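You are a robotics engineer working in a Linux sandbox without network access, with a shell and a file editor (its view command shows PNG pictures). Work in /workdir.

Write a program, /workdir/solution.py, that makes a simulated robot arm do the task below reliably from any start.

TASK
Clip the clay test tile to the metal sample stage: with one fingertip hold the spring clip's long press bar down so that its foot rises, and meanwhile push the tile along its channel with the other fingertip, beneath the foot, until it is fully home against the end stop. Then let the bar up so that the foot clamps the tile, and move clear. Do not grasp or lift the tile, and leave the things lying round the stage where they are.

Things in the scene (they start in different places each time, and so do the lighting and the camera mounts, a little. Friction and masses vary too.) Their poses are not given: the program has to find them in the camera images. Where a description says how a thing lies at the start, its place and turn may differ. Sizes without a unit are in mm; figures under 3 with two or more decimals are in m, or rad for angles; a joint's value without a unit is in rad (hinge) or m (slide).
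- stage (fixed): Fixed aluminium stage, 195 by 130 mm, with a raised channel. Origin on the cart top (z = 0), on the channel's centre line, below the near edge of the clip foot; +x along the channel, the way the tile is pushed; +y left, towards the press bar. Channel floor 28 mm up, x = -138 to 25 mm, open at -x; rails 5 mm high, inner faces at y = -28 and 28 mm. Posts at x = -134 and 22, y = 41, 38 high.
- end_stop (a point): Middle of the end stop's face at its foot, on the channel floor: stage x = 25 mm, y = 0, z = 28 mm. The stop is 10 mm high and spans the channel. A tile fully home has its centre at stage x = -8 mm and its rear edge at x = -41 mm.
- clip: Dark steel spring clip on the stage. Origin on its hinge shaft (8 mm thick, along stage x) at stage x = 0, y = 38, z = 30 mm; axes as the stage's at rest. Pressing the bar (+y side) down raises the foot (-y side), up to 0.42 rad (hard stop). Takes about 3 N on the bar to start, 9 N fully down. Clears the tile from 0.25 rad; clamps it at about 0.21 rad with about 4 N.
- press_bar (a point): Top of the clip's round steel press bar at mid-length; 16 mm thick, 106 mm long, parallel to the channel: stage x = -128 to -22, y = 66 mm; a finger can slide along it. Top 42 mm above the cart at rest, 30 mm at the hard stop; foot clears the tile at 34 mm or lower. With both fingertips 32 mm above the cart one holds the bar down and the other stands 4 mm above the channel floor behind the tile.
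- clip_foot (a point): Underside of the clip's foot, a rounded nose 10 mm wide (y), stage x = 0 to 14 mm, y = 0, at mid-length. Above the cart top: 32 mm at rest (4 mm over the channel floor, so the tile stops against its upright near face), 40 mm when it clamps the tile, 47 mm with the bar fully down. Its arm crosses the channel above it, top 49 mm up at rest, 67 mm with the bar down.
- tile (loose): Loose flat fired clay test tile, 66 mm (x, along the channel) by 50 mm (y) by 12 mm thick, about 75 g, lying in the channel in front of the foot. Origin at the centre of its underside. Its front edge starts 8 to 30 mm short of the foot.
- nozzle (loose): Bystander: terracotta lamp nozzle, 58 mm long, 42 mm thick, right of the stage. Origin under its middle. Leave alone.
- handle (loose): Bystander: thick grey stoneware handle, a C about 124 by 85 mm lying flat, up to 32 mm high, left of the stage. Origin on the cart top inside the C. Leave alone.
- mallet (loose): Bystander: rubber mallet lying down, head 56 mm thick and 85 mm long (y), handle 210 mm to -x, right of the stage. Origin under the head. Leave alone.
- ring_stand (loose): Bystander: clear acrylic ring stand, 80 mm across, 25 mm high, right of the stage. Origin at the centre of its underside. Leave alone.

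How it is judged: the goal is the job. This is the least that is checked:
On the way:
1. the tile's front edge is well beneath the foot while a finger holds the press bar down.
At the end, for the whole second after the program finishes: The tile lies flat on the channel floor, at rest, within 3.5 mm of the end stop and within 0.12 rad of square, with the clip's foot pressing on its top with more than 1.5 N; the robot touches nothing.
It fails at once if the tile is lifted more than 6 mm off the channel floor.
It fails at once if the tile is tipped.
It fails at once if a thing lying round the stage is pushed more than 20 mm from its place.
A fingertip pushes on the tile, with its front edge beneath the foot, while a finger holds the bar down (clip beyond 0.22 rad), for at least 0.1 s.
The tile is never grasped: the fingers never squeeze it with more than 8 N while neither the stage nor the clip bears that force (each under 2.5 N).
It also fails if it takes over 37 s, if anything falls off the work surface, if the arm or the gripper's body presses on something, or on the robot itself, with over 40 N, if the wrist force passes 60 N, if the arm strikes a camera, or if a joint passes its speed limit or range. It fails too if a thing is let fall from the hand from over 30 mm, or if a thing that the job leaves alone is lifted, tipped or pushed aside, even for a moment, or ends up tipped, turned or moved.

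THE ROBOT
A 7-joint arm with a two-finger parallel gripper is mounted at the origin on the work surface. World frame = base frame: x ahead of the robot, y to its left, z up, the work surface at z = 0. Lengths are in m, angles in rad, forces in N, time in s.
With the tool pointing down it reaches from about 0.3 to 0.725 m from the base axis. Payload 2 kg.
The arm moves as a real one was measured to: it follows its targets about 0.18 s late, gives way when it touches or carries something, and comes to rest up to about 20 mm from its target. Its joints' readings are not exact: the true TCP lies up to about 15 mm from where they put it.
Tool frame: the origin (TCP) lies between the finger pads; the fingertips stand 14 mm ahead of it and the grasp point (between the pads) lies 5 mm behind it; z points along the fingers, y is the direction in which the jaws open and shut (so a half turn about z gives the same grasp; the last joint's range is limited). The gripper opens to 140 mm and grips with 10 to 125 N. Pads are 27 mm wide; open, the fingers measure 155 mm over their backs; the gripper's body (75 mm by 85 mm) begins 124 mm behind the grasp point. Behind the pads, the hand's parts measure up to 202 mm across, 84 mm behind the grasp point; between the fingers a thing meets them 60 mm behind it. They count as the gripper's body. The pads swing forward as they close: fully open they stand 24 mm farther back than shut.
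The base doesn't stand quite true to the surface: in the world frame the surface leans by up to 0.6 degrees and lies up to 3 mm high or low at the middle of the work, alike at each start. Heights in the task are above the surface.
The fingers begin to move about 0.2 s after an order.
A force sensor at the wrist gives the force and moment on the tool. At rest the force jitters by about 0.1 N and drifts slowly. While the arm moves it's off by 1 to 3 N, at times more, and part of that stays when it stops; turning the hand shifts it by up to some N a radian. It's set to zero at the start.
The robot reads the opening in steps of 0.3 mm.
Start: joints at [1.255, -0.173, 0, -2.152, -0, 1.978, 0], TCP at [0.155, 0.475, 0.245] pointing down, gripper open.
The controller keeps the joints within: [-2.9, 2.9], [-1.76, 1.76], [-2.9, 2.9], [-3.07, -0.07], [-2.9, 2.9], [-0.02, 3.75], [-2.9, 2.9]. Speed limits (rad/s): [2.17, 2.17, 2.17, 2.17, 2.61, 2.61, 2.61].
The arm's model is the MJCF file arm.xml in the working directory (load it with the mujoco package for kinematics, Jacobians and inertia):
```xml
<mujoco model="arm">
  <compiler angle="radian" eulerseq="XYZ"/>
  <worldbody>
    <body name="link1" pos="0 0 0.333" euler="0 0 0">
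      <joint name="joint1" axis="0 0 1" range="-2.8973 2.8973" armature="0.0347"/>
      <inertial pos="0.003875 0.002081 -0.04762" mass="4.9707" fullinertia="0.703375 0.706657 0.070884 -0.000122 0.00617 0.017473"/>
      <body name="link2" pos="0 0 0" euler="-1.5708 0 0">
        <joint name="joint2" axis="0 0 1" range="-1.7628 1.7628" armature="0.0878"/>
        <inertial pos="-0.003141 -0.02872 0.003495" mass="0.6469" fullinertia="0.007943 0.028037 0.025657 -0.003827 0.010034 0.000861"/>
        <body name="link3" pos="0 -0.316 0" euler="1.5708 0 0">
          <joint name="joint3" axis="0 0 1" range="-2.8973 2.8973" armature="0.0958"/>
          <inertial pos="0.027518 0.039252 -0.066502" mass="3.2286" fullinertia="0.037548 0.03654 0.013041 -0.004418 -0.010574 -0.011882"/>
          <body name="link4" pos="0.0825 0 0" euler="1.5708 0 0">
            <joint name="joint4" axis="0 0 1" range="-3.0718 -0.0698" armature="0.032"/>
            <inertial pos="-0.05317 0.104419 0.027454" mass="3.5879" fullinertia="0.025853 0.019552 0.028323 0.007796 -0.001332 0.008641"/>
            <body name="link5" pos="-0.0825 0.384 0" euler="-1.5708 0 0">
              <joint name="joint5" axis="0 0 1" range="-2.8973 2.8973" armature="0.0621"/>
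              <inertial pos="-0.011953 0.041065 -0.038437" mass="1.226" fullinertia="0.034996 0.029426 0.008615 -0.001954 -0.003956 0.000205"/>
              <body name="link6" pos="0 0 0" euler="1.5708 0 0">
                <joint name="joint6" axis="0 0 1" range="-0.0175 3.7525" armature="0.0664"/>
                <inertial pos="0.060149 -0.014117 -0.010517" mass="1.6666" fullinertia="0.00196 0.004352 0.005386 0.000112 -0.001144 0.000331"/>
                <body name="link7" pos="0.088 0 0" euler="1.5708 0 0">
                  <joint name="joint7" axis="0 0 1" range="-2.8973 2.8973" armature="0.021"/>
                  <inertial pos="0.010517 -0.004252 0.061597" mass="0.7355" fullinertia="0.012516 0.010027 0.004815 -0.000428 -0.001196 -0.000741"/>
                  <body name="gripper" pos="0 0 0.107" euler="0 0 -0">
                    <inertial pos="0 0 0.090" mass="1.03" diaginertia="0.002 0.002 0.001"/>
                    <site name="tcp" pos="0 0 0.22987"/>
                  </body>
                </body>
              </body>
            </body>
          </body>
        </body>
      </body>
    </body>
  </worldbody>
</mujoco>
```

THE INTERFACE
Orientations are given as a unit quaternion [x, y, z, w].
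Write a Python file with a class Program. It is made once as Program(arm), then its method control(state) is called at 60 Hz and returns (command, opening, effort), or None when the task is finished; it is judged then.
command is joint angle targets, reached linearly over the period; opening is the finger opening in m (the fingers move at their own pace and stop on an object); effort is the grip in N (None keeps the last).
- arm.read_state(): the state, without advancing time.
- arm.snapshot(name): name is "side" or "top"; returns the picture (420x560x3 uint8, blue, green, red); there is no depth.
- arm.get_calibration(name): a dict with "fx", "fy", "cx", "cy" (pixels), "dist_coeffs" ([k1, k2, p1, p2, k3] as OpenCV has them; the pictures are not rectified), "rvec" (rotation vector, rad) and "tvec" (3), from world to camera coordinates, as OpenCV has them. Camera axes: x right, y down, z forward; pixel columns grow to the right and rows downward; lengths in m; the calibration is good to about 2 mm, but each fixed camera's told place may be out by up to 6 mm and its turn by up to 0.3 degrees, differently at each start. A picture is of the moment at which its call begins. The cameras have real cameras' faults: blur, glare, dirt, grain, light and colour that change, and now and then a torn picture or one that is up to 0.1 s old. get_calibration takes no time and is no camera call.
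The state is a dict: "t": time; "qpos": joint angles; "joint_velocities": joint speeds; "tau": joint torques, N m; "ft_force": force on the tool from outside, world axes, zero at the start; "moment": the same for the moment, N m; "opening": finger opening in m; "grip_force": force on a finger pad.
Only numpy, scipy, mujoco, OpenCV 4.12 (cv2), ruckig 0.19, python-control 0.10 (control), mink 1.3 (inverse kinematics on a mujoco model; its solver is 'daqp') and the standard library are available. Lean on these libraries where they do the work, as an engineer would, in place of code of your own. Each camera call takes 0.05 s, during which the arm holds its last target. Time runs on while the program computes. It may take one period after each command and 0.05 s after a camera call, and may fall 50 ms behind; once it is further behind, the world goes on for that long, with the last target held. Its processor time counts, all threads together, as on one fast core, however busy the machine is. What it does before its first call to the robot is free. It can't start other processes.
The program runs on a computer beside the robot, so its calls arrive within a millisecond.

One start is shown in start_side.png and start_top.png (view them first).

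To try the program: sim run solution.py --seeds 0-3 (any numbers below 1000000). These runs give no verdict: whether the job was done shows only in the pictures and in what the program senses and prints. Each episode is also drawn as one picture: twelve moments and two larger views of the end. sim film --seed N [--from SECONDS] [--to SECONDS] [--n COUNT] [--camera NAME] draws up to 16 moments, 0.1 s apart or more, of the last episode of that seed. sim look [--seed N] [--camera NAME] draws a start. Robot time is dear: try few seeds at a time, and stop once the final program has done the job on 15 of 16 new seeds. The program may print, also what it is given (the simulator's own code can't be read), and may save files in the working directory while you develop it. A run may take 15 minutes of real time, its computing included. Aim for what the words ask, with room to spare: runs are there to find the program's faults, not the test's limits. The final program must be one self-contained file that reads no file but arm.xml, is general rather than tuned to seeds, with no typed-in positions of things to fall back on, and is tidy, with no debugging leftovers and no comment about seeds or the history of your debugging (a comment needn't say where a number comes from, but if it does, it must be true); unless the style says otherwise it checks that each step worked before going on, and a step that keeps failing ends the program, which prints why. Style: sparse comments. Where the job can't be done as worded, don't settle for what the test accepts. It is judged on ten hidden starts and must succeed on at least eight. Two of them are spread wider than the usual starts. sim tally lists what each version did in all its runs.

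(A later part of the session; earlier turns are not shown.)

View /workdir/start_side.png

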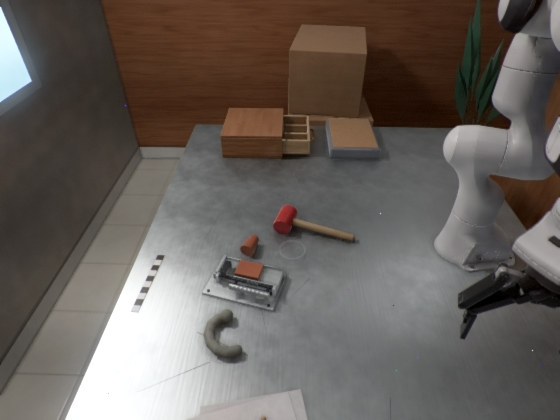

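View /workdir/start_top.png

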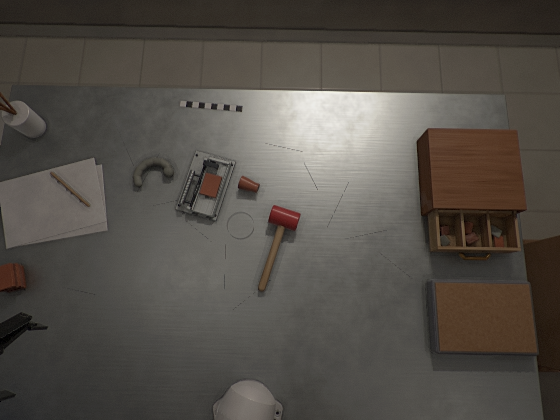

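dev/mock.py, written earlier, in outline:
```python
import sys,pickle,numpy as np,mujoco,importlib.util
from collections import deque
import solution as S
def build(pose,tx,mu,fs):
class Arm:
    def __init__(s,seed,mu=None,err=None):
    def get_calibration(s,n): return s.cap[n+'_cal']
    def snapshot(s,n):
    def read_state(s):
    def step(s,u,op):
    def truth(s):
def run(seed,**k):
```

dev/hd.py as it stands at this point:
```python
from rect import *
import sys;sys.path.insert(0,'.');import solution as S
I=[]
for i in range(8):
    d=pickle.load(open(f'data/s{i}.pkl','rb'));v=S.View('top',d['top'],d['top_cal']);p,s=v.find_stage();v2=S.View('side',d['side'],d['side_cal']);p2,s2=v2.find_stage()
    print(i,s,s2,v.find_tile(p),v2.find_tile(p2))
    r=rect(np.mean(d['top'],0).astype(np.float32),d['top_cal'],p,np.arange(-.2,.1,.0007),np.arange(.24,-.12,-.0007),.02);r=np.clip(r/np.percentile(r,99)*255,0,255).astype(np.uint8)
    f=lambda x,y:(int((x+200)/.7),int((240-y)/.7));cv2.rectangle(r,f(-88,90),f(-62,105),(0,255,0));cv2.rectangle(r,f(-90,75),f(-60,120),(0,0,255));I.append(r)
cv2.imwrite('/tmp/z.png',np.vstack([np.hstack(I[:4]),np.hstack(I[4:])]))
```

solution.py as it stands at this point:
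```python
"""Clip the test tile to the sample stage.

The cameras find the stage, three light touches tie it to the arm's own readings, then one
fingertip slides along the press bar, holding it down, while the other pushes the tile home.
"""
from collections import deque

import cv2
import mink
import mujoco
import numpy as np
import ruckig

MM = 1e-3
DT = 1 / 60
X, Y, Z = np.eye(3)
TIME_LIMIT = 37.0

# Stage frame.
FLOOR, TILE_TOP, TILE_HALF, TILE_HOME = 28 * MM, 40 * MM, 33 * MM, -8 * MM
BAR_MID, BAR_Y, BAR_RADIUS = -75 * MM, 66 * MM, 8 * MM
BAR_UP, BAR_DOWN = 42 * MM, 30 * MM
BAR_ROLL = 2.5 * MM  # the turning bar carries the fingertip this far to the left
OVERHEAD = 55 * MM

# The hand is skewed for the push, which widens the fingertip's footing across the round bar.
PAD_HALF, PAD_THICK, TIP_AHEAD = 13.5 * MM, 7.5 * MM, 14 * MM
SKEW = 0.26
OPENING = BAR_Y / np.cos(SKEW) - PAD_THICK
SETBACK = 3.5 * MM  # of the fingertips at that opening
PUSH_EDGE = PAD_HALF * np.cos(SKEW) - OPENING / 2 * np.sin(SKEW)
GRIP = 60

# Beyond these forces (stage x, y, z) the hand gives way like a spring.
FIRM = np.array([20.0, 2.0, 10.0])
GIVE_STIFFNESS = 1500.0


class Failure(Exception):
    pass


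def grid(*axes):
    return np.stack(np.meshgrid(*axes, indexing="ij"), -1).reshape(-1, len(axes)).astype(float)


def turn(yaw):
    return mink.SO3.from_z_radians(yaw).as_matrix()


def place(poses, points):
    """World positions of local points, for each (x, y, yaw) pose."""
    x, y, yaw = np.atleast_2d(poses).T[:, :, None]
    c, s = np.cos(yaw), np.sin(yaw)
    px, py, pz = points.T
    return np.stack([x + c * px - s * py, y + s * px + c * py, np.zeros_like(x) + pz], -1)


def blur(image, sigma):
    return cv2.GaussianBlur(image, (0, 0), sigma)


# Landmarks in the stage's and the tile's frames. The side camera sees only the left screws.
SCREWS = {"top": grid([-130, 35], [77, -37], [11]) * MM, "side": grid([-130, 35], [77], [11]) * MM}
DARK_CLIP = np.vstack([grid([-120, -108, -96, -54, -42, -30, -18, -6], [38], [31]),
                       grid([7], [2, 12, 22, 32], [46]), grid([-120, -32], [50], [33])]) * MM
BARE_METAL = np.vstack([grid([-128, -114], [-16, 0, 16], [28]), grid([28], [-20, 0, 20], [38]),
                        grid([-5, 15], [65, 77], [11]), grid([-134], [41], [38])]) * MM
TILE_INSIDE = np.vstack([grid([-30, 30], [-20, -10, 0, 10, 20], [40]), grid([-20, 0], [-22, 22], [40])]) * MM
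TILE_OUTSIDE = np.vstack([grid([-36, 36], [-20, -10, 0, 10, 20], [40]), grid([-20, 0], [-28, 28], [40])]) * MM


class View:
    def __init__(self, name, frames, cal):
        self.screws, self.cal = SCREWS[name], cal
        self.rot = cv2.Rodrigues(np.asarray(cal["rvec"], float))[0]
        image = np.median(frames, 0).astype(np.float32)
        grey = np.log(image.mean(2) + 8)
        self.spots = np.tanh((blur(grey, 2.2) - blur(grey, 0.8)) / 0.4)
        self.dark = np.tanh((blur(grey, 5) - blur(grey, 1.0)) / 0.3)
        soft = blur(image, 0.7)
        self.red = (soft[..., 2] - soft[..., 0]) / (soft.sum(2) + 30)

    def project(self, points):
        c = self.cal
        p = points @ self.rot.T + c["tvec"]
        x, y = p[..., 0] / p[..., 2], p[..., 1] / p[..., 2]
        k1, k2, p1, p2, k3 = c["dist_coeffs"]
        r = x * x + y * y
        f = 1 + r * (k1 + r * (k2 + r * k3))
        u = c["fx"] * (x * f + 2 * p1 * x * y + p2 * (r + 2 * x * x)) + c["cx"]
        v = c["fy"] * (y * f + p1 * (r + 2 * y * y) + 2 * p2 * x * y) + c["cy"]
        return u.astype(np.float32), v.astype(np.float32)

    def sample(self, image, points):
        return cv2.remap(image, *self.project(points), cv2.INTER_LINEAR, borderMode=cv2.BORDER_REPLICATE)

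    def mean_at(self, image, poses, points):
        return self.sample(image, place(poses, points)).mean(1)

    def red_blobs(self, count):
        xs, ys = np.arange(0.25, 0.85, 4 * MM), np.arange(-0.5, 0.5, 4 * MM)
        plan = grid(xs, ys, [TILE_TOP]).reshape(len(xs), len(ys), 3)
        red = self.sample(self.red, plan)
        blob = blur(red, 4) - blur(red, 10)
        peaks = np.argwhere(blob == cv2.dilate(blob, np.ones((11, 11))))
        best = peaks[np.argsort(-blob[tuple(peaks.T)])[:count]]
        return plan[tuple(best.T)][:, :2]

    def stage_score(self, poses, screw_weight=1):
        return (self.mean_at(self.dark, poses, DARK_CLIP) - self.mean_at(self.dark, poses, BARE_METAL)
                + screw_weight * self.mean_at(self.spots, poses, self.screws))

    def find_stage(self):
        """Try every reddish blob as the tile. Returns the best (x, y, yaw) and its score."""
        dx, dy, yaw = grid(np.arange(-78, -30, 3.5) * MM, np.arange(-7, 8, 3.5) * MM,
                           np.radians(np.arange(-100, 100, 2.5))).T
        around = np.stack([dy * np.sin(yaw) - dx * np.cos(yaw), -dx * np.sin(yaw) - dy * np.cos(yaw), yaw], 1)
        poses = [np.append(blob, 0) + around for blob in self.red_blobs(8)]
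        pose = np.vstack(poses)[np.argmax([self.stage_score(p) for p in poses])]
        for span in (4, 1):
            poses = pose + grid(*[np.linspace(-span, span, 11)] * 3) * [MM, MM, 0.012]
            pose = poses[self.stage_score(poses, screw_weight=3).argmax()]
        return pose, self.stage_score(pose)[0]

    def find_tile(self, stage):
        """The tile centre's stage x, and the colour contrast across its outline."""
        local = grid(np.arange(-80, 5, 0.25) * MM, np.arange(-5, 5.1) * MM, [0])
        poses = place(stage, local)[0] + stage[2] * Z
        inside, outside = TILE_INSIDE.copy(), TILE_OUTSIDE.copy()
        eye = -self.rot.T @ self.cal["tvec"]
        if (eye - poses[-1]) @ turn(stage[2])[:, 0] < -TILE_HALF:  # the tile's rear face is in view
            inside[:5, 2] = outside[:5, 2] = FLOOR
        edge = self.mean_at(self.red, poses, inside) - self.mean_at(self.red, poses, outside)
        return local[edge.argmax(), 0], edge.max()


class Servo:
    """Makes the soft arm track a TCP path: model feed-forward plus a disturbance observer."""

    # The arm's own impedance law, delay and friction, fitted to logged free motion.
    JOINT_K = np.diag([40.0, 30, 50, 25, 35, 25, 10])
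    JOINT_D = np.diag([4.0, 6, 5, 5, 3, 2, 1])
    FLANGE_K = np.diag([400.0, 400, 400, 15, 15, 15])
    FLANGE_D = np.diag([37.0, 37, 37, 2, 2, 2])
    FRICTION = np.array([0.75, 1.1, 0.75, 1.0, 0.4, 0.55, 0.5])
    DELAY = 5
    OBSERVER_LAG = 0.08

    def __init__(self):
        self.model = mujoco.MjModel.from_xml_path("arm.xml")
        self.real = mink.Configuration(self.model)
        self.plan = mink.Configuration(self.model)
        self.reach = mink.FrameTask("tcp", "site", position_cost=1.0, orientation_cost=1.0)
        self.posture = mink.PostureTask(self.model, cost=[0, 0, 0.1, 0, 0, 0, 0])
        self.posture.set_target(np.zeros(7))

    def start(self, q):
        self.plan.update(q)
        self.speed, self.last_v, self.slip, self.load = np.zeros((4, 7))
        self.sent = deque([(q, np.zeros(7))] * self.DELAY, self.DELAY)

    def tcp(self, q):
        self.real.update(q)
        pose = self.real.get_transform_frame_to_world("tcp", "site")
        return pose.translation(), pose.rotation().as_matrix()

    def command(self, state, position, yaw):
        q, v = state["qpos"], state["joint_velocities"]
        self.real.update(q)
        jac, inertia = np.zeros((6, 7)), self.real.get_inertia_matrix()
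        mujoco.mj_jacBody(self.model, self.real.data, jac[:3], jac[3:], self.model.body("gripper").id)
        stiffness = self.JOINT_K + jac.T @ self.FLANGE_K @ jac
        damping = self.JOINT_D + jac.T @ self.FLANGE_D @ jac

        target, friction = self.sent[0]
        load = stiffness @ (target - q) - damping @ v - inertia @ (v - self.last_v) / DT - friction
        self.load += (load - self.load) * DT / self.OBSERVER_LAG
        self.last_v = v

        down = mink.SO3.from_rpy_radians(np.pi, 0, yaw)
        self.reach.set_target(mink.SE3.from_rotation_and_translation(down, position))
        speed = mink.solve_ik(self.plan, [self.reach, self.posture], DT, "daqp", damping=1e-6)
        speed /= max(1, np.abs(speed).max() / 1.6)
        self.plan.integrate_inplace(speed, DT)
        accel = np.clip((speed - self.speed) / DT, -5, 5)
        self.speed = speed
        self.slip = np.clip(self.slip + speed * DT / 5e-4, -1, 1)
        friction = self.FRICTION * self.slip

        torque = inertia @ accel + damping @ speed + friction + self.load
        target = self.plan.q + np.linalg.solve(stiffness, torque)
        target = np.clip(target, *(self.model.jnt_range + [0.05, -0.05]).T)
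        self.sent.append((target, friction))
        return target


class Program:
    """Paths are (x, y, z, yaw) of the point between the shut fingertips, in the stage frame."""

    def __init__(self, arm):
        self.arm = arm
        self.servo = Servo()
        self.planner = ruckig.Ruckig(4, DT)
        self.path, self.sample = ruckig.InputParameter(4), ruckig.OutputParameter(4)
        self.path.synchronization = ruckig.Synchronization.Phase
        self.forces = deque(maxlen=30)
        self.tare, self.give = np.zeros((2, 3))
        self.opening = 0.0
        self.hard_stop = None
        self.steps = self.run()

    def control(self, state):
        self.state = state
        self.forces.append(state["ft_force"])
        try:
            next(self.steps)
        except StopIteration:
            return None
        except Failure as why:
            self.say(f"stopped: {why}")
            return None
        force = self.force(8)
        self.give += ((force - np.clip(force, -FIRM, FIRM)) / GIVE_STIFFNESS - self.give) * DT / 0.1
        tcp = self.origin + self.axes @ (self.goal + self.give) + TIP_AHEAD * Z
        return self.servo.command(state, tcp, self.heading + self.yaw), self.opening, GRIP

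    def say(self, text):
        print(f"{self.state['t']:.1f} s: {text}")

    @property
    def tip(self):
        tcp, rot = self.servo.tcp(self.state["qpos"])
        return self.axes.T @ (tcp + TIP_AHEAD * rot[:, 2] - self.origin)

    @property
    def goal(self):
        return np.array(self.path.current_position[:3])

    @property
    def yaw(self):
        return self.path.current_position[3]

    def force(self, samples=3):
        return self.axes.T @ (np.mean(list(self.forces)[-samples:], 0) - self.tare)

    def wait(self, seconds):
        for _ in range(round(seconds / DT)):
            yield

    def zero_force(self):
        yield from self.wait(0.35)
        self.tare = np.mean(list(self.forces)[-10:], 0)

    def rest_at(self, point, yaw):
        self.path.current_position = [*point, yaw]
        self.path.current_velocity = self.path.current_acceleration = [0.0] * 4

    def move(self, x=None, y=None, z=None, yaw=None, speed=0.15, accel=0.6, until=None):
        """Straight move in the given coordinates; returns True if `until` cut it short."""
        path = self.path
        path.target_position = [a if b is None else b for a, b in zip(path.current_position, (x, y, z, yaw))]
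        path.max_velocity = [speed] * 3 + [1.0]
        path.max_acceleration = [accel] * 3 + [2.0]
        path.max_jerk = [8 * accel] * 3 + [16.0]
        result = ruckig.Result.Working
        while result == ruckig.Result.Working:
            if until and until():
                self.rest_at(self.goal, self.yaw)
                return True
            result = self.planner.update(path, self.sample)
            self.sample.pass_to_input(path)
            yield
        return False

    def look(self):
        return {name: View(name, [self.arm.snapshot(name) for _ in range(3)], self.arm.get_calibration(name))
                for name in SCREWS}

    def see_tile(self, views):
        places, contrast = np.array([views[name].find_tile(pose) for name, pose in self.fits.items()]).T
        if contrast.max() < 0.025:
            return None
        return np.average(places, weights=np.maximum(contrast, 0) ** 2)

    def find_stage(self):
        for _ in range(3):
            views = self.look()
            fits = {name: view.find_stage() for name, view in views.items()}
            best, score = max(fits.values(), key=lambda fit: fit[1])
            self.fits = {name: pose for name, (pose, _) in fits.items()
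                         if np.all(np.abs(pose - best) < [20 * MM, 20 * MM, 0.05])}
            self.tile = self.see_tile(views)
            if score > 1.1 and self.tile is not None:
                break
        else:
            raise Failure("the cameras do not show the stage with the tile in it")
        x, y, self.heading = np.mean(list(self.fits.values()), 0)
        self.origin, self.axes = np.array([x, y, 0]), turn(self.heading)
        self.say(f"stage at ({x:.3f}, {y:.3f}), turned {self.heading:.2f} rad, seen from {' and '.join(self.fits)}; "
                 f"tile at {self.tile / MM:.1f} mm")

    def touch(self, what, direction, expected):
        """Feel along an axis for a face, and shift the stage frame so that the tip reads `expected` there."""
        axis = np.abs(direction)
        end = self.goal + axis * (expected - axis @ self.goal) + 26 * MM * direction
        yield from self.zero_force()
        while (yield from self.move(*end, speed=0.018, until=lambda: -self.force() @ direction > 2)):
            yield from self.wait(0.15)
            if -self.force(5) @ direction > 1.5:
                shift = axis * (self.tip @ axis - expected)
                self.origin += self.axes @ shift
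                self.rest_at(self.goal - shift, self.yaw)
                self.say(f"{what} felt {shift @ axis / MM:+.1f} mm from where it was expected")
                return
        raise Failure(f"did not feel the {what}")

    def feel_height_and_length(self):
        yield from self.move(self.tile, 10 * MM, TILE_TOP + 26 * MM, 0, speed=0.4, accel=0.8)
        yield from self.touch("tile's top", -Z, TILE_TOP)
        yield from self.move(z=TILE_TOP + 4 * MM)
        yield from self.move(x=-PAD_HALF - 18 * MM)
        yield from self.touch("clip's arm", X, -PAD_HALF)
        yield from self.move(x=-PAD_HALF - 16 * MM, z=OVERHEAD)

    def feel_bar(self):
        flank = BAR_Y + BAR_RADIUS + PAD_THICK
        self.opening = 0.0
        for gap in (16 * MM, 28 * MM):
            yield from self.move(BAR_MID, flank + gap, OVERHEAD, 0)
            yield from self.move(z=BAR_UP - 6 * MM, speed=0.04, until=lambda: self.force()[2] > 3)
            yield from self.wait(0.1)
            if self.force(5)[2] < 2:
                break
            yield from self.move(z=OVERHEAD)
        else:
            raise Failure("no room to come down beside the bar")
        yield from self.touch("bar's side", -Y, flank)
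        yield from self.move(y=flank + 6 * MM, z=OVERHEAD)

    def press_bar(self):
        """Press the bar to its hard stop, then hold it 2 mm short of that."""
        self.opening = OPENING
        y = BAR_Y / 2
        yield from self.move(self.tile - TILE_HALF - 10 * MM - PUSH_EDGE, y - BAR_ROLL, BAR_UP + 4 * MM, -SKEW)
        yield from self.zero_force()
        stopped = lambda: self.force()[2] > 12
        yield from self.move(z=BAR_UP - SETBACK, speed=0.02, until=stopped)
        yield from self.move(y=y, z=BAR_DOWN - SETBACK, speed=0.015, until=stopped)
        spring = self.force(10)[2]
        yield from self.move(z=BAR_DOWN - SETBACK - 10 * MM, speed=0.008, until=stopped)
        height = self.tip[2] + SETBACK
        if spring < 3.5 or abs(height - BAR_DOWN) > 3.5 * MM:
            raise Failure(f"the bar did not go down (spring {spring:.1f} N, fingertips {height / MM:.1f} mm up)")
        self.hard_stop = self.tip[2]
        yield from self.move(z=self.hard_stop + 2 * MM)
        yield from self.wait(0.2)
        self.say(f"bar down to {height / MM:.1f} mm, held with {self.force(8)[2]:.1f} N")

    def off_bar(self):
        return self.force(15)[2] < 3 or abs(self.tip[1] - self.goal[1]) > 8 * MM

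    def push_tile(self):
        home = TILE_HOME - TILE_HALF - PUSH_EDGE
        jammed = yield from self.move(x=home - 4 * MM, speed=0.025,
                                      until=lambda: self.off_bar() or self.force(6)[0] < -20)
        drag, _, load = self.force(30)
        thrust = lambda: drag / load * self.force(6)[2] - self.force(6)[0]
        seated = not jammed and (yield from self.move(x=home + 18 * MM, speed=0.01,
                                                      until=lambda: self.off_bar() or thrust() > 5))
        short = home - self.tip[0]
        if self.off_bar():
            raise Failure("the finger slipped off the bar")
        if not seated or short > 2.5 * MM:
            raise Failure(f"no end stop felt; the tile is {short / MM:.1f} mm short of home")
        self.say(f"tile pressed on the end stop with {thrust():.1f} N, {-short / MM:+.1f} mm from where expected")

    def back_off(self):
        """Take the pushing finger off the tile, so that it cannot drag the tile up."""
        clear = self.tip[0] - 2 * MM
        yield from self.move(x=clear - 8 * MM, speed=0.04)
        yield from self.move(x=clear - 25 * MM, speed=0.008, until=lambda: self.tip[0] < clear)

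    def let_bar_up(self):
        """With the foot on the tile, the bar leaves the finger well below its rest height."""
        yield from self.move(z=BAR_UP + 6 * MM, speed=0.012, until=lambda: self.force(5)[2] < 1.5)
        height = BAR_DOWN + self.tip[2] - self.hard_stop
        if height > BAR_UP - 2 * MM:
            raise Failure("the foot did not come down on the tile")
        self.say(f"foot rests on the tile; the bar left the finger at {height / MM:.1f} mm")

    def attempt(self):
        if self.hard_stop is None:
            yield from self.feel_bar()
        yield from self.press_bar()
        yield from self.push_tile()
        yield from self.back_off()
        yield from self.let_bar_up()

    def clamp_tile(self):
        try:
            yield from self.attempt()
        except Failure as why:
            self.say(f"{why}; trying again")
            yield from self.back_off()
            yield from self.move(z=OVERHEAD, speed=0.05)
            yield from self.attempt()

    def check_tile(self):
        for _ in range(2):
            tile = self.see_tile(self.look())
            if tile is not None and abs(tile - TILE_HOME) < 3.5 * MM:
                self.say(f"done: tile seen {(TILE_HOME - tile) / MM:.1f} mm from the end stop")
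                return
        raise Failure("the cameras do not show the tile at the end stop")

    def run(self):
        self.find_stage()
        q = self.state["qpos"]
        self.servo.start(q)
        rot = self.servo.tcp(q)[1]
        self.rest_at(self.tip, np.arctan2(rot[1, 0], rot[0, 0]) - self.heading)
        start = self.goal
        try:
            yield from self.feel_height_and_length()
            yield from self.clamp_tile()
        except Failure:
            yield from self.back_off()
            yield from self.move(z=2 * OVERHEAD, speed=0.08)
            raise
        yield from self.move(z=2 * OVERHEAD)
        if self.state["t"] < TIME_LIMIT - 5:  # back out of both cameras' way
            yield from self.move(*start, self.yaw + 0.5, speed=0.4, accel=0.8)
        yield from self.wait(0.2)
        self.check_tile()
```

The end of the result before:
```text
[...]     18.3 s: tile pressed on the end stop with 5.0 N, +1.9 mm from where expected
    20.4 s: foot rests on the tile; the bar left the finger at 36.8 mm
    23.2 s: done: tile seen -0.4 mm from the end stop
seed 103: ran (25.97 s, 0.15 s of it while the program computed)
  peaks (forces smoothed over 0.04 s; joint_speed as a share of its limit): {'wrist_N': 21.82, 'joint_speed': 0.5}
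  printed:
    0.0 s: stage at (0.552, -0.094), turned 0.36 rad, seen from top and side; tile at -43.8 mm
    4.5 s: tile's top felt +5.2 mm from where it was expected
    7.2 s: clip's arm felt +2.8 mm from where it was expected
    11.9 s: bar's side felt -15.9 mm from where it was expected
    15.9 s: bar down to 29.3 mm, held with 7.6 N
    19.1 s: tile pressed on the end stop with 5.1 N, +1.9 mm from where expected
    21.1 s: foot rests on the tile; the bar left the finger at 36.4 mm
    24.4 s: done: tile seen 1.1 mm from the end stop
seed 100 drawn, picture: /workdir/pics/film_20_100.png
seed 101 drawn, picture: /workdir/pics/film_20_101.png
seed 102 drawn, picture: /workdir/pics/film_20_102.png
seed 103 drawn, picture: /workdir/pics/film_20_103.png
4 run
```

```bash
cd /workdir; python - <<'E'
s=open('solution.py').read()
def rep(a,b):
    global s
    assert s.count(a)==1,a
    s=s.replace(a,b)
rep("    # The arm's own impedance law, delay and friction, fitted to logged free motion.\n","    # An approximate model of the arm's own impedance law, friction and delay (in periods).\n")
rep("+ 26 * MM * direction","+ 32 * MM * direction")
rep("""        yield from self.move(self.tile, 10 * MM,""","""        self.opening = 14 * MM  # parted fingers allow a larger sideways error
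        yield from self.move(self.tile, 8 * MM,""")
rep("""                for name in SCREWS}""","""                for name in ("top", "side")}""")
open('solution.py','w').write(s)
E
cat > dev/stress2.py <<'E'
import mock;from mock import *
V=S.View;f0=V.find_stage
for pose,err in [((.44,-.17,-.75),(.01,.02,0,.005)),((.44,-.15,.75),(0.017,-.02,0,.005)),((.74,-.1,.7),(.015,-.017,.01,0)),((.70,.28,-.75),(-.01,-.02,0,0)),((.45,.25,.75),(.01,0,0,-.01))]:
    V.find_stage=lambda s:(np.array(pose),2.);V.find_tile=lambda s,p:(-.068,.1)
    L=run(3,mu=1.,err=err);print('max joint speed',L[:,12].max(),'max force',np.linalg.norm(L[:,7:10],axis=1).max())
E
python dev/stress2.py | grep -v "stage at"
```

```text
seed 3 err [10. 20.  0.  5.] mu 1.00
4.8 s: tile's top felt +4.9 mm from where it was expected
7.1 s: clip's arm felt -6.3 mm from where it was expected
12.1 s: bar's side felt +21.0 mm from where it was expected
16.0 s: bar down to 30.1 mm, held with 7.7 N
19.9 s: tile pressed on the end stop with 5.1 N, -0.2 mm from where expected
21.8 s: foot rests on the tile; the bar left the finger at 35.6 mm
25.0 s: stopped: the cameras do not show the tile at the end stop
t 25.6 truth [  -8.2     1.56   33.94  241.19 -655.87  310.15  232.61]
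max joint speed 1.236678885504864 max force 21.917802135512762
seed 3 err [ 17. -20.   0.   5.] mu 1.00
4.4 s: tile's top felt +4.8 mm from where it was expected
6.9 s: clip's arm felt -1.2 mm from where it was expected
12.2 s: bar's side felt -26.4 mm from where it was expected
16.1 s: bar down to 30.2 mm, held with 7.8 N
19.8 s: tile pressed on the end stop with 5.1 N, +0.1 mm from where expected
21.5 s: foot rests on the tile; the bar left the finger at 34.9 mm
24.8 s: stopped: the cameras do not show the tile at the end stop
t 25.4 truth [ -8.06  -1.11  33.94 241.11 208.97 684.34 232.39]
max joint speed 1.4581134305342542 max force 22.397912579666254
seed 3 err [ 15. -17.  10.   0.] mu 1.00
5.1 s: tile's top felt -0.1 mm from where it was expected
7.9 s: clip's arm felt +0.2 mm from where it was expected
13.1 s: bar's side felt -23.5 mm from where it was expected
17.0 s: bar down to 30.3 mm, held with 7.7 N
20.9 s: tile pressed on the end stop with 5.1 N, +0.4 mm from where expected
23.0 s: foot rests on the tile; the bar left the finger at 35.0 mm
26.6 s: stopped: the cameras do not show the tile at the end stop
t 27.2 truth [ -8.15  -0.99  33.94 241.11 -77.16 849.46 232.58]
max joint speed 1.1509173892802378 max force 19.259520287684783
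seed 3 err [-10. -20.   0.   0.] mu 1.00
5.0 s: tile's top felt -0.1 mm from where it was expected
8.1 s: clip's arm felt +6.3 mm from where it was expected
13.2 s: bar's side felt -21.6 mm from where it was expected
17.2 s: bar down to 30.2 mm, held with 8.6 N
21.2 s: tile pressed on the end stop with 5.4 N, +0.2 mm from where expected
23.3 s: foot rests on the tile; the bar left the finger at 35.6 mm
26.2 s: stopped: the cameras do not show the tile at the end stop
t 26.8 truth [  -8.09   -0.87   33.94  241.12 -539.47 -196.13  232.67]
max joint speed 1.617626424600439 max force 18.8690394127726
seed 3 err [ 10.   0.   0. -10.] mu 1.00
4.5 s: tile's top felt -10.1 mm from where it was expected
7.6 s: clip's arm felt +7.3 mm from where it was expected
11.9 s: bar's side felt -7.1 mm from where it was expected
15.8 s: bar down to 30.2 mm, held with 8.2 N
19.7 s: tile pressed on the end stop with 5.1 N, +0.2 mm from where expected
21.6 s: foot rests on the tile; the bar left the finger at 35.2 mm
24.1 s: stopped: the cameras do not show the tile at the end stop
t 24.7 truth [ -8.07  -0.76  33.94 241.12 -70.83 398.35 232.56]
max joint speed 0.9229651641475617 max force 22.044592998981763
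```

```bash
cd /workdir; md5sum solution.py; sim run solution.py --seeds 200-203
```

```text
7116ebfbe9c38803e099d181e89fa3db  solution.py
seed 200: ran (26.12 s, 0.12 s of it while the program computed)
  peaks (forces smoothed over 0.04 s; joint_speed as a share of its limit): {'wrist_N': 21.38, 'joint_speed': 0.49}
  printed:
    0.0 s: stage at (0.638, -0.056), turned -0.33 rad, seen from top and side; tile at -48.9 mm
    4.4 s: tile's top felt +6.6 mm from where it was expected
    7.7 s: clip's arm felt +13.0 mm from where it was expected
    11.9 s: bar's side felt -5.2 mm from where it was expected
    15.9 s: bar down to 29.9 mm, held with 8.2 N
    19.3 s: tile pressed on the end stop with 5.1 N, +1.9 mm from where expected
    21.4 s: foot rests on the tile; the bar left the finger at 36.9 mm
    24.5 s: done: tile seen -1.3 mm from the end stop
seed 201: ran (25.19 s, 0.16 s of it while the program computed)
  peaks (forces smoothed over 0.04 s; joint_speed as a share of its limit): {'wrist_N': 22.88, 'joint_speed': 0.52}
  printed:
    0.0 s: stage at (0.562, 0.032), turned 0.09 rad, seen from top and side; tile at -47.3 mm
    4.0 s: tile's top felt +6.3 mm from where it was expected
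    6.9 s: clip's arm felt +5.4 mm from where it was expected
    11.3 s: bar's side felt -8.0 mm from where it was expected
    15.3 s: bar down to 29.5 mm, held with 7.3 N
    18.7 s: tile pressed on the end stop with 5.2 N, +1.9 mm from where expected
    20.8 s: foot rests on the tile; the bar left the finger at 36.8 mm
    23.6 s: done: tile seen 0.0 mm from the end stop
seed 202: ran (25.83 s, 0.17 s of it while the program computed)
  peaks (forces smoothed over 0.04 s; joint_speed as a share of its limit): {'wrist_N': 23.74, 'joint_speed': 0.5}
  printed:
    0.0 s: stage at (0.563, -0.013), turned 0.19 rad, seen from top and side; tile at -55.8 mm
    4.2 s: tile's top felt +5.9 mm from where it was expected
    7.1 s: clip's arm felt +5.2 mm from where it was expected
    11.4 s: bar's side felt -8.2 mm from where it was expected
    15.4 s: bar down to 29.3 mm, held with 7.7 N
    19.1 s: tile pressed on the end stop with 5.1 N, +2.1 mm from where expected
    21.2 s: foot rests on the tile; the bar left the finger at 36.6 mm
    24.2 s: done: tile seen -0.4 mm from the end stop
seed 203: ran (26.25 s, 0.13 s of it while the program computed)
  peaks (forces smoothed over 0.04 s; joint_speed as a share of its limit): {'wrist_N': 22.71, 'joint_speed': 0.46}
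  printed:
    0.0 s: stage at (0.593, 0.064), turned -0.27 rad, seen from top and side; tile at -55.0 mm
    4.3 s: tile's top felt +6.9 mm from where it was expected
    7.7 s: clip's arm felt +13.3 mm from where it was expected
    11.9 s: bar's side felt -4.6 mm from where it was expected
    16.0 s: bar down to 30.0 mm, held with 7.5 N
    19.6 s: tile pressed on the end stop with 5.1 N, +1.7 mm from where expected
    21.8 s: foot rests on the tile; the bar left the finger at 37.0 mm
    24.6 s: done: tile seen -0.2 mm from the end stop
seed 200 drawn, picture: /workdir/pics/film_24_200.png
seed 201 drawn, picture: /workdir/pics/film_24_201.png
seed 202 drawn, picture: /workdir/pics/film_24_202.png
seed 203 drawn, picture: /workdir/pics/film_24_203.png
4 run
```

View /workdir/pics/film_24_202.png

```bash
cd /workdir; sim film --seed 202 --from 13.5 --to 22 --n 12 --camera side
```

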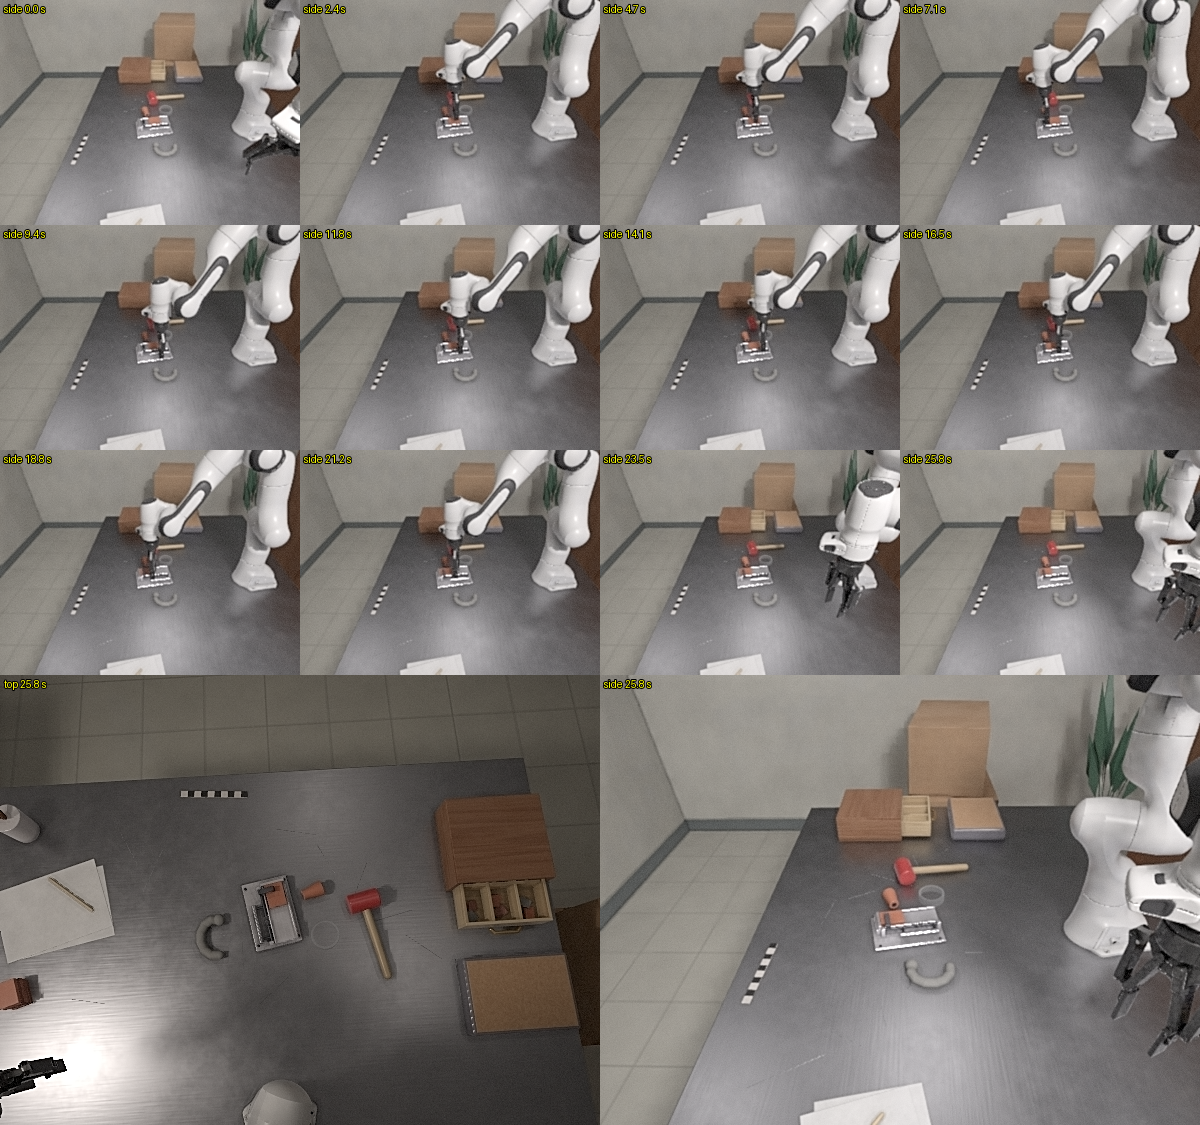

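```text
picture: /workdir/pics/part_1_202.png
```

```bash
cd /workdir; sim run solution.py --seeds 204-209
```

View /workdir/pics/part_1_202.png

```text
seed 204: ran (25.65 s, 0.17 s of it while the program computed)
  peaks (forces smoothed over 0.04 s; joint_speed as a share of its limit): {'wrist_N': 21.83, 'joint_speed': 0.42}
  printed:
    0.0 s: stage at (0.617, 0.126), turned -0.27 rad, seen from top and side; tile at -62.9 mm
    4.3 s: tile's top felt +7.5 mm from where it was expected
    7.4 s: clip's arm felt +8.1 mm from where it was expected
    11.3 s: bar's side felt +0.2 mm from where it was expected
    15.3 s: bar down to 30.2 mm, held with 7.2 N
    19.1 s: tile pressed on the end stop with 5.1 N, +1.5 mm from where expected
    21.1 s: foot rests on the tile; the bar left the finger at 37.1 mm
    24.1 s: done: tile seen -0.3 mm from the end stop
seed 205: ran (26.39 s, 0.24 s of it while the program computed)
  peaks (forces smoothed over 0.04 s; joint_speed as a share of its limit): {'wrist_N': 22.1, 'joint_speed': 0.45}
  printed:
    0.0 s: stage at (0.664, 0.021), turned -0.31 rad, seen from top and side; tile at -53.3 mm
    4.4 s: tile's top felt +7.3 mm from where it was expected
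    7.6 s: clip's arm felt +10.0 mm from where it was expected
    12.0 s: bar's side felt -7.1 mm from where it was expected
    16.1 s: bar down to 29.9 mm, held with 7.9 N
    19.6 s: tile pressed on the end stop with 5.1 N, +1.6 mm from where expected
    21.7 s: foot rests on the tile; the bar left the finger at 36.9 mm
    24.8 s: done: tile seen -0.1 mm from the end stop
seed 206: ran (25.19 s, 0.17 s of it while the program computed)
  peaks (forces smoothed over 0.04 s; joint_speed as a share of its limit): {'wrist_N': 21.5, 'joint_speed': 0.49}
  printed:
    0.0 s: stage at (0.664, 0.000), turned -0.18 rad, seen from top and side; tile at -42.4 mm
    4.2 s: tile's top felt +7.3 mm from where it was expected
    7.3 s: clip's arm felt +10.4 mm from where it was expected
    11.2 s: bar's side felt -1.8 mm from where it was expected
    15.4 s: bar down to 29.7 mm, held with 7.8 N
    18.4 s: tile pressed on the end stop with 5.0 N, +1.8 mm from where expected
    20.6 s: foot rests on the tile; the bar left the finger at 36.8 mm
    23.6 s: done: tile seen -0.6 mm from the end stop
seed 207: ran (25.1 s, 0.18 s of it while the program computed)
  peaks (forces smoothed over 0.04 s; joint_speed as a share of its limit): {'wrist_N': 24.1, 'joint_speed': 0.54}
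  printed:
    0.0 s: stage at (0.498, 0.021), turned 0.07 rad, seen from top and side; tile at -45.2 mm
    4.1 s: tile's top felt +5.6 mm from where it was expected
    7.1 s: clip's arm felt +8.4 mm from where it was expected
    11.3 s: bar's side felt -7.3 mm from where it was expected
    15.2 s: bar down to 29.6 mm, held with 7.3 N
    18.6 s: tile pressed on the end stop with 5.1 N, +2.4 mm from where expected
    20.7 s: foot rests on the tile; the bar left the finger at 36.7 mm
    23.5 s: done: tile seen 0.1 mm from the end stop
seed 208: ran (24.77 s, 0.14 s of it while the program computed)
  peaks (forces smoothed over 0.04 s; joint_speed as a share of its limit): {'wrist_N': 22.63, 'joint_speed': 0.54}
  printed:
    0.0 s: stage at (0.603, -0.022), turned 0.05 rad, seen from top and side; tile at -41.6 mm
    4.1 s: tile's top felt +6.5 mm from where it was expected
    6.9 s: clip's arm felt +6.2 mm from where it was expected
    11.0 s: bar's side felt -4.2 mm from where it was expected
    15.1 s: bar down to 29.4 mm, held with 8.0 N
    18.1 s: tile pressed on the end stop with 5.0 N, +1.1 mm from where expected
    20.3 s: foot rests on the tile; the bar left the finger at 36.6 mm
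    23.2 s: done: tile seen 1.2 mm from the end stop
seed 209: ran (25.02 s, 0.16 s of it while the program computed)
  peaks (forces smoothed over 0.04 s; joint_speed as a share of its limit): {'wrist_N': 19.22, 'joint_speed': 0.38}
  printed:
    0.0 s: stage at (0.663, 0.119), turned -0.49 rad, seen from top and side; tile at -59.8 mm
    4.5 s: tile's top felt +8.1 mm from where it was expected
    7.5 s: clip's arm felt +5.8 mm from where it was expected
    11.2 s: bar's side felt +5.1 mm from where it was expected
    14.9 s: bar down to 30.5 mm, held with 6.9 N
    18.5 s: tile pressed on the end stop with 5.2 N, +0.5 mm from where expected
    20.3 s: foot rests on the tile; the bar left the finger at 37.0 mm
    23.4 s: done: tile seen 0.3 mm from the end stop
seed 204 drawn, picture: /workdir/pics/film_30_204.png
seed 205 drawn, picture: /workdir/pics/film_30_205.png
seed 206 drawn, picture: /workdir/pics/film_30_206.png
seed 207 drawn, picture: /workdir/pics/film_30_207.png
seed 208 drawn, picture: /workdir/pics/film_30_208.png
seed 209 drawn, picture: /workdir/pics/film_30_209.png
6 run
```

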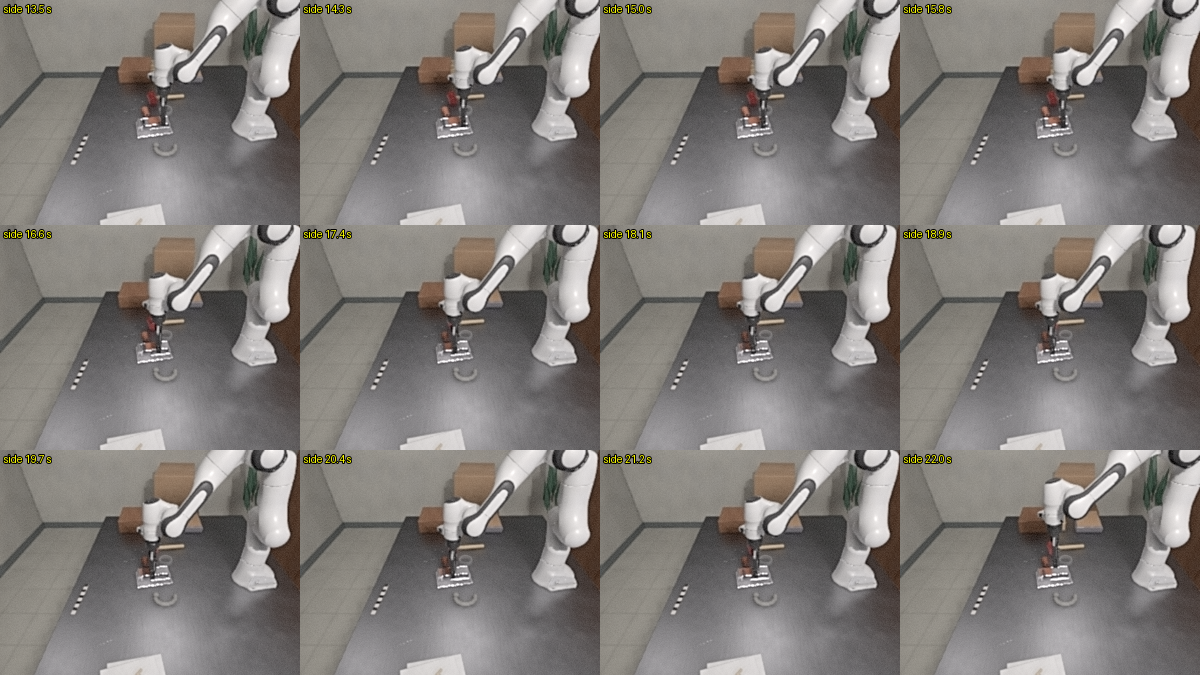

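```bash
cd /workdir; sim run solution.py --seeds 210-215; md5sum solution.py; sim tally solution.py
python - <<'E'
import cv2,glob,numpy as np
T=[]
for s in range(200,216):
    im=cv2.imread(glob.glob(f'pics/film_*_{s}.png')[0])
    a=cv2.resize(im[80:175,115:205],(180,190),interpolation=cv2.INTER_CUBIC);b=cv2.resize(im[450+80:450+175,900+115:900+205],(180,190),interpolation=cv2.INTER_CUBIC)
    top=cv2.resize(im[675+130:675+330,170:360],(285,300),interpolation=cv2.INTER_CUBIC)
    t=np.zeros((380,480,3),np.uint8);t[:190,:180]=a;t[190:,:180]=b;t[40:340,185:470]=top
    t=np.clip(t*(235/np.percentile(t,99)),0,255).astype(np.uint8);cv2.putText(t,str(s),(200,28),0,.8,(0,255,0),2);T.append(t)
cv2.imwrite('/tmp/z.png',np.vstack([np.hstack(T[i:i+4]) for i in range(0,16,4)]))
E
```

View /tmp/z.png

```text
seed 210: ran (26.07 s, 0.22 s of it while the program computed)
  peaks (forces smoothed over 0.04 s; joint_speed as a share of its limit): {'wrist_N': 25.26, 'joint_speed': 0.53}
  printed:
    0.0 s: stage at (0.548, -0.043), turned 0.12 rad, seen from top and side; tile at -63.2 mm
    4.3 s: tile's top felt +5.5 mm from where it was expected
    7.4 s: clip's arm felt +7.3 mm from where it was expected
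    11.3 s: bar's side felt +0.4 mm from where it was expected
    15.3 s: bar down to 29.4 mm, held with 7.5 N
    19.4 s: tile pressed on the end stop with 5.0 N, +2.1 mm from where expected
    21.4 s: foot rests on the tile; the bar left the finger at 36.6 mm
    24.5 s: done: tile seen 1.1 mm from the end stop
seed 211: ran (26.76 s, 0.38 s of it while the program computed)
  peaks (forces smoothed over 0.04 s; joint_speed as a share of its limit): {'wrist_N': 22.46, 'joint_speed': 0.51}
  printed:
    0.0 s: stage at (0.637, -0.069), turned 0.14 rad, seen from top and side; tile at -55.5 mm
    4.5 s: tile's top felt +6.3 mm from where it was expected
    7.9 s: clip's arm felt +12.4 mm from where it was expected
    12.0 s: bar's side felt -6.4 mm from where it was expected
    16.2 s: bar down to 29.2 mm, held with 7.7 N
    19.9 s: tile pressed on the end stop with 5.2 N, +2.2 mm from where expected
    22.0 s: foot rests on the tile; the bar left the finger at 36.7 mm
    25.2 s: done: tile seen 1.1 mm from the end stop
seed 212: ran (26.58 s, 0.37 s of it while the program computed)
  peaks (forces smoothed over 0.04 s; joint_speed as a share of its limit): {'wrist_N': 20.65, 'joint_speed': 0.48}
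  printed:
    0.0 s: stage at (0.631, -0.055), turned 0.29 rad, seen from top and side; tile at -58.9 mm
    4.6 s: tile's top felt +6.3 mm from where it was expected
    7.4 s: clip's arm felt +2.8 mm from where it was expected
    11.8 s: bar's side felt -9.5 mm from where it was expected
    15.9 s: bar down to 29.0 mm, held with 7.9 N
    19.7 s: tile pressed on the end stop with 5.1 N, +2.1 mm from where expected
    21.8 s: foot rests on the tile; the bar left the finger at 36.7 mm
    25.0 s: done: tile seen 0.2 mm from the end stop
seed 213: ran (25.57 s, 0.16 s of it while the program computed)
  peaks (forces smoothed over 0.04 s; joint_speed as a share of its limit): {'wrist_N': 22.35, 'joint_speed': 0.59}
  printed:
    0.0 s: stage at (0.577, 0.006), turned -0.10 rad, seen from top and side; tile at -55.1 mm
    4.2 s: tile's top felt +6.2 mm from where it was expected
    7.6 s: clip's arm felt +14.2 mm from where it was expected
    11.5 s: bar's side felt -2.1 mm from where it was expected
    15.5 s: bar down to 29.8 mm, held with 7.7 N
    19.1 s: tile pressed on the end stop with 5.1 N, +1.8 mm from where expected
    21.3 s: foot rests on the tile; the bar left the finger at 36.9 mm
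    24.0 s: done: tile seen 0.8 mm from the end stop
seed 214: ran (26.25 s, 0.27 s of it while the program computed)
  peaks (forces smoothed over 0.04 s; joint_speed as a share of its limit): {'wrist_N': 20.18, 'joint_speed': 0.44}
  printed:
    0.0 s: stage at (0.695, 0.047), turned 0.41 rad, seen from top and side; tile at -52.3 mm
    4.3 s: tile's top felt +7.6 mm from where it was expected
    7.2 s: clip's arm felt +4.4 mm from where it was expected
    11.7 s: bar's side felt -8.8 mm from where it was expected
    16.0 s: bar down to 28.9 mm, held with 8.2 N
    19.5 s: tile pressed on the end stop with 5.0 N, +1.8 mm from where expected
    21.5 s: foot rests on the tile; the bar left the finger at 36.6 mm
    24.6 s: done: tile seen -0.4 mm from the end stop
seed 215: ran (26.11 s, 0.19 s of it while the program computed)
  peaks (forces smoothed over 0.04 s; joint_speed as a share of its limit): {'wrist_N': 21.79, 'joint_speed': 0.47}
  printed:
    0.0 s: stage at (0.611, -0.048), turned 0.35 rad, seen from top and side; tile at -50.1 mm
    4.5 s: tile's top felt +6.2 mm from where it was expected
    7.2 s: clip's arm felt +2.1 mm from where it was expected
    11.5 s: bar's side felt -9.6 mm from where it was expected
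    15.8 s: bar down to 29.0 mm, held with 8.1 N
    19.3 s: tile pressed on the end stop with 5.0 N, +2.1 mm from where expected
    21.3 s: foot rests on the tile; the bar left the finger at 36.5 mm
    24.5 s: done: tile seen -0.8 mm from the end stop
seed 210 drawn, picture: /workdir/pics/film_36_210.png
seed 211 drawn, picture: /workdir/pics/film_36_211.png
seed 212 drawn, picture: /workdir/pics/film_36_212.png
seed 213 drawn, picture: /workdir/pics/film_36_213.png
seed 214 drawn, picture: /workdir/pics/film_36_214.png
seed 215 drawn, picture: /workdir/pics/film_36_215.png
6 run
7116ebfbe9c38803e099d181e89fa3db  solution.py
version 1, dev/capture.py: 8 runs, on seeds 0-7; peak wrist force 0 N, highest fall 0 mm, largest shift of a thing to be left alone 0 mm
version 2, dev/e1.py: 2 runs, on seeds 3-4; peak wrist force 2 N, highest fall 0 mm, largest shift of a thing to be left alone 0 mm
version 3, dev/logged.py: 2 runs, on seeds 3-4; peak wrist force 21 N, highest fall 0 mm, largest shift of a thing to be left alone 0 mm
version 4, dev/centre.py: 1 runs, on seeds 1; peak wrist force 5 N, highest fall 0 mm, largest shift of a thing to be left alone 0 mm
version 5, dev/logged.py: 3 runs, on seeds 5-7; peak wrist force 22 N, highest fall 0 mm, largest shift of a thing to be left alone 0 mm
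version 6, solution.py: 4 runs, on seeds 100-103; peak wrist force 23 N, highest fall 0 mm, largest shift of a thing to be left alone 0 mm
version 7, solution.py as it stands: 16 runs, on seeds 200-215; peak wrist force 25 N, highest fall 0 mm, largest shift of a thing to be left alone 0 mm
```

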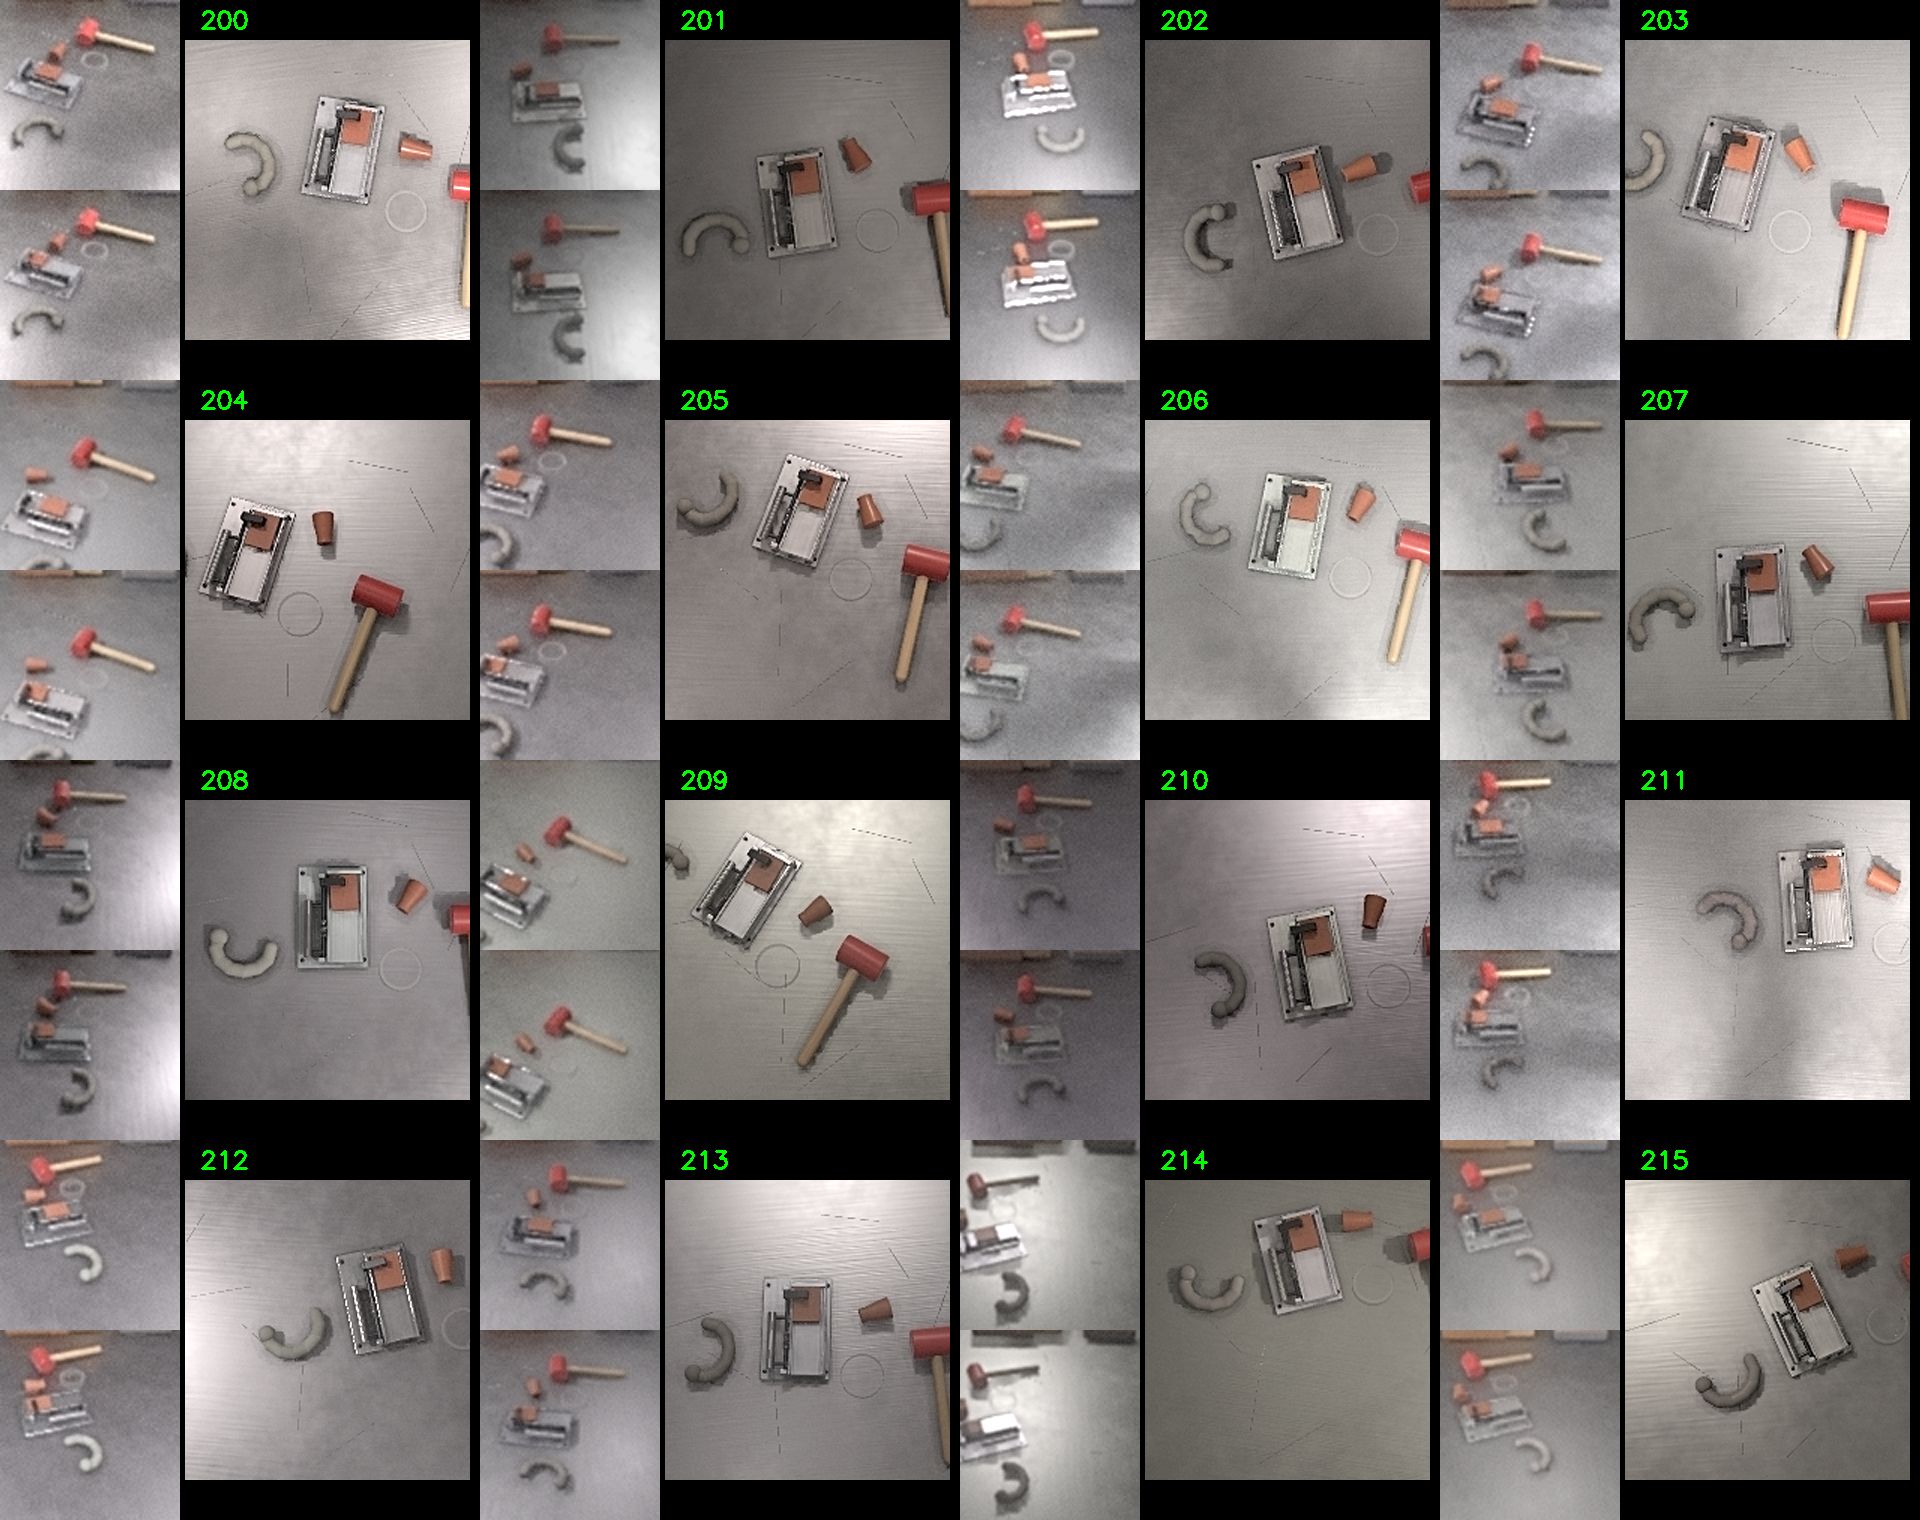

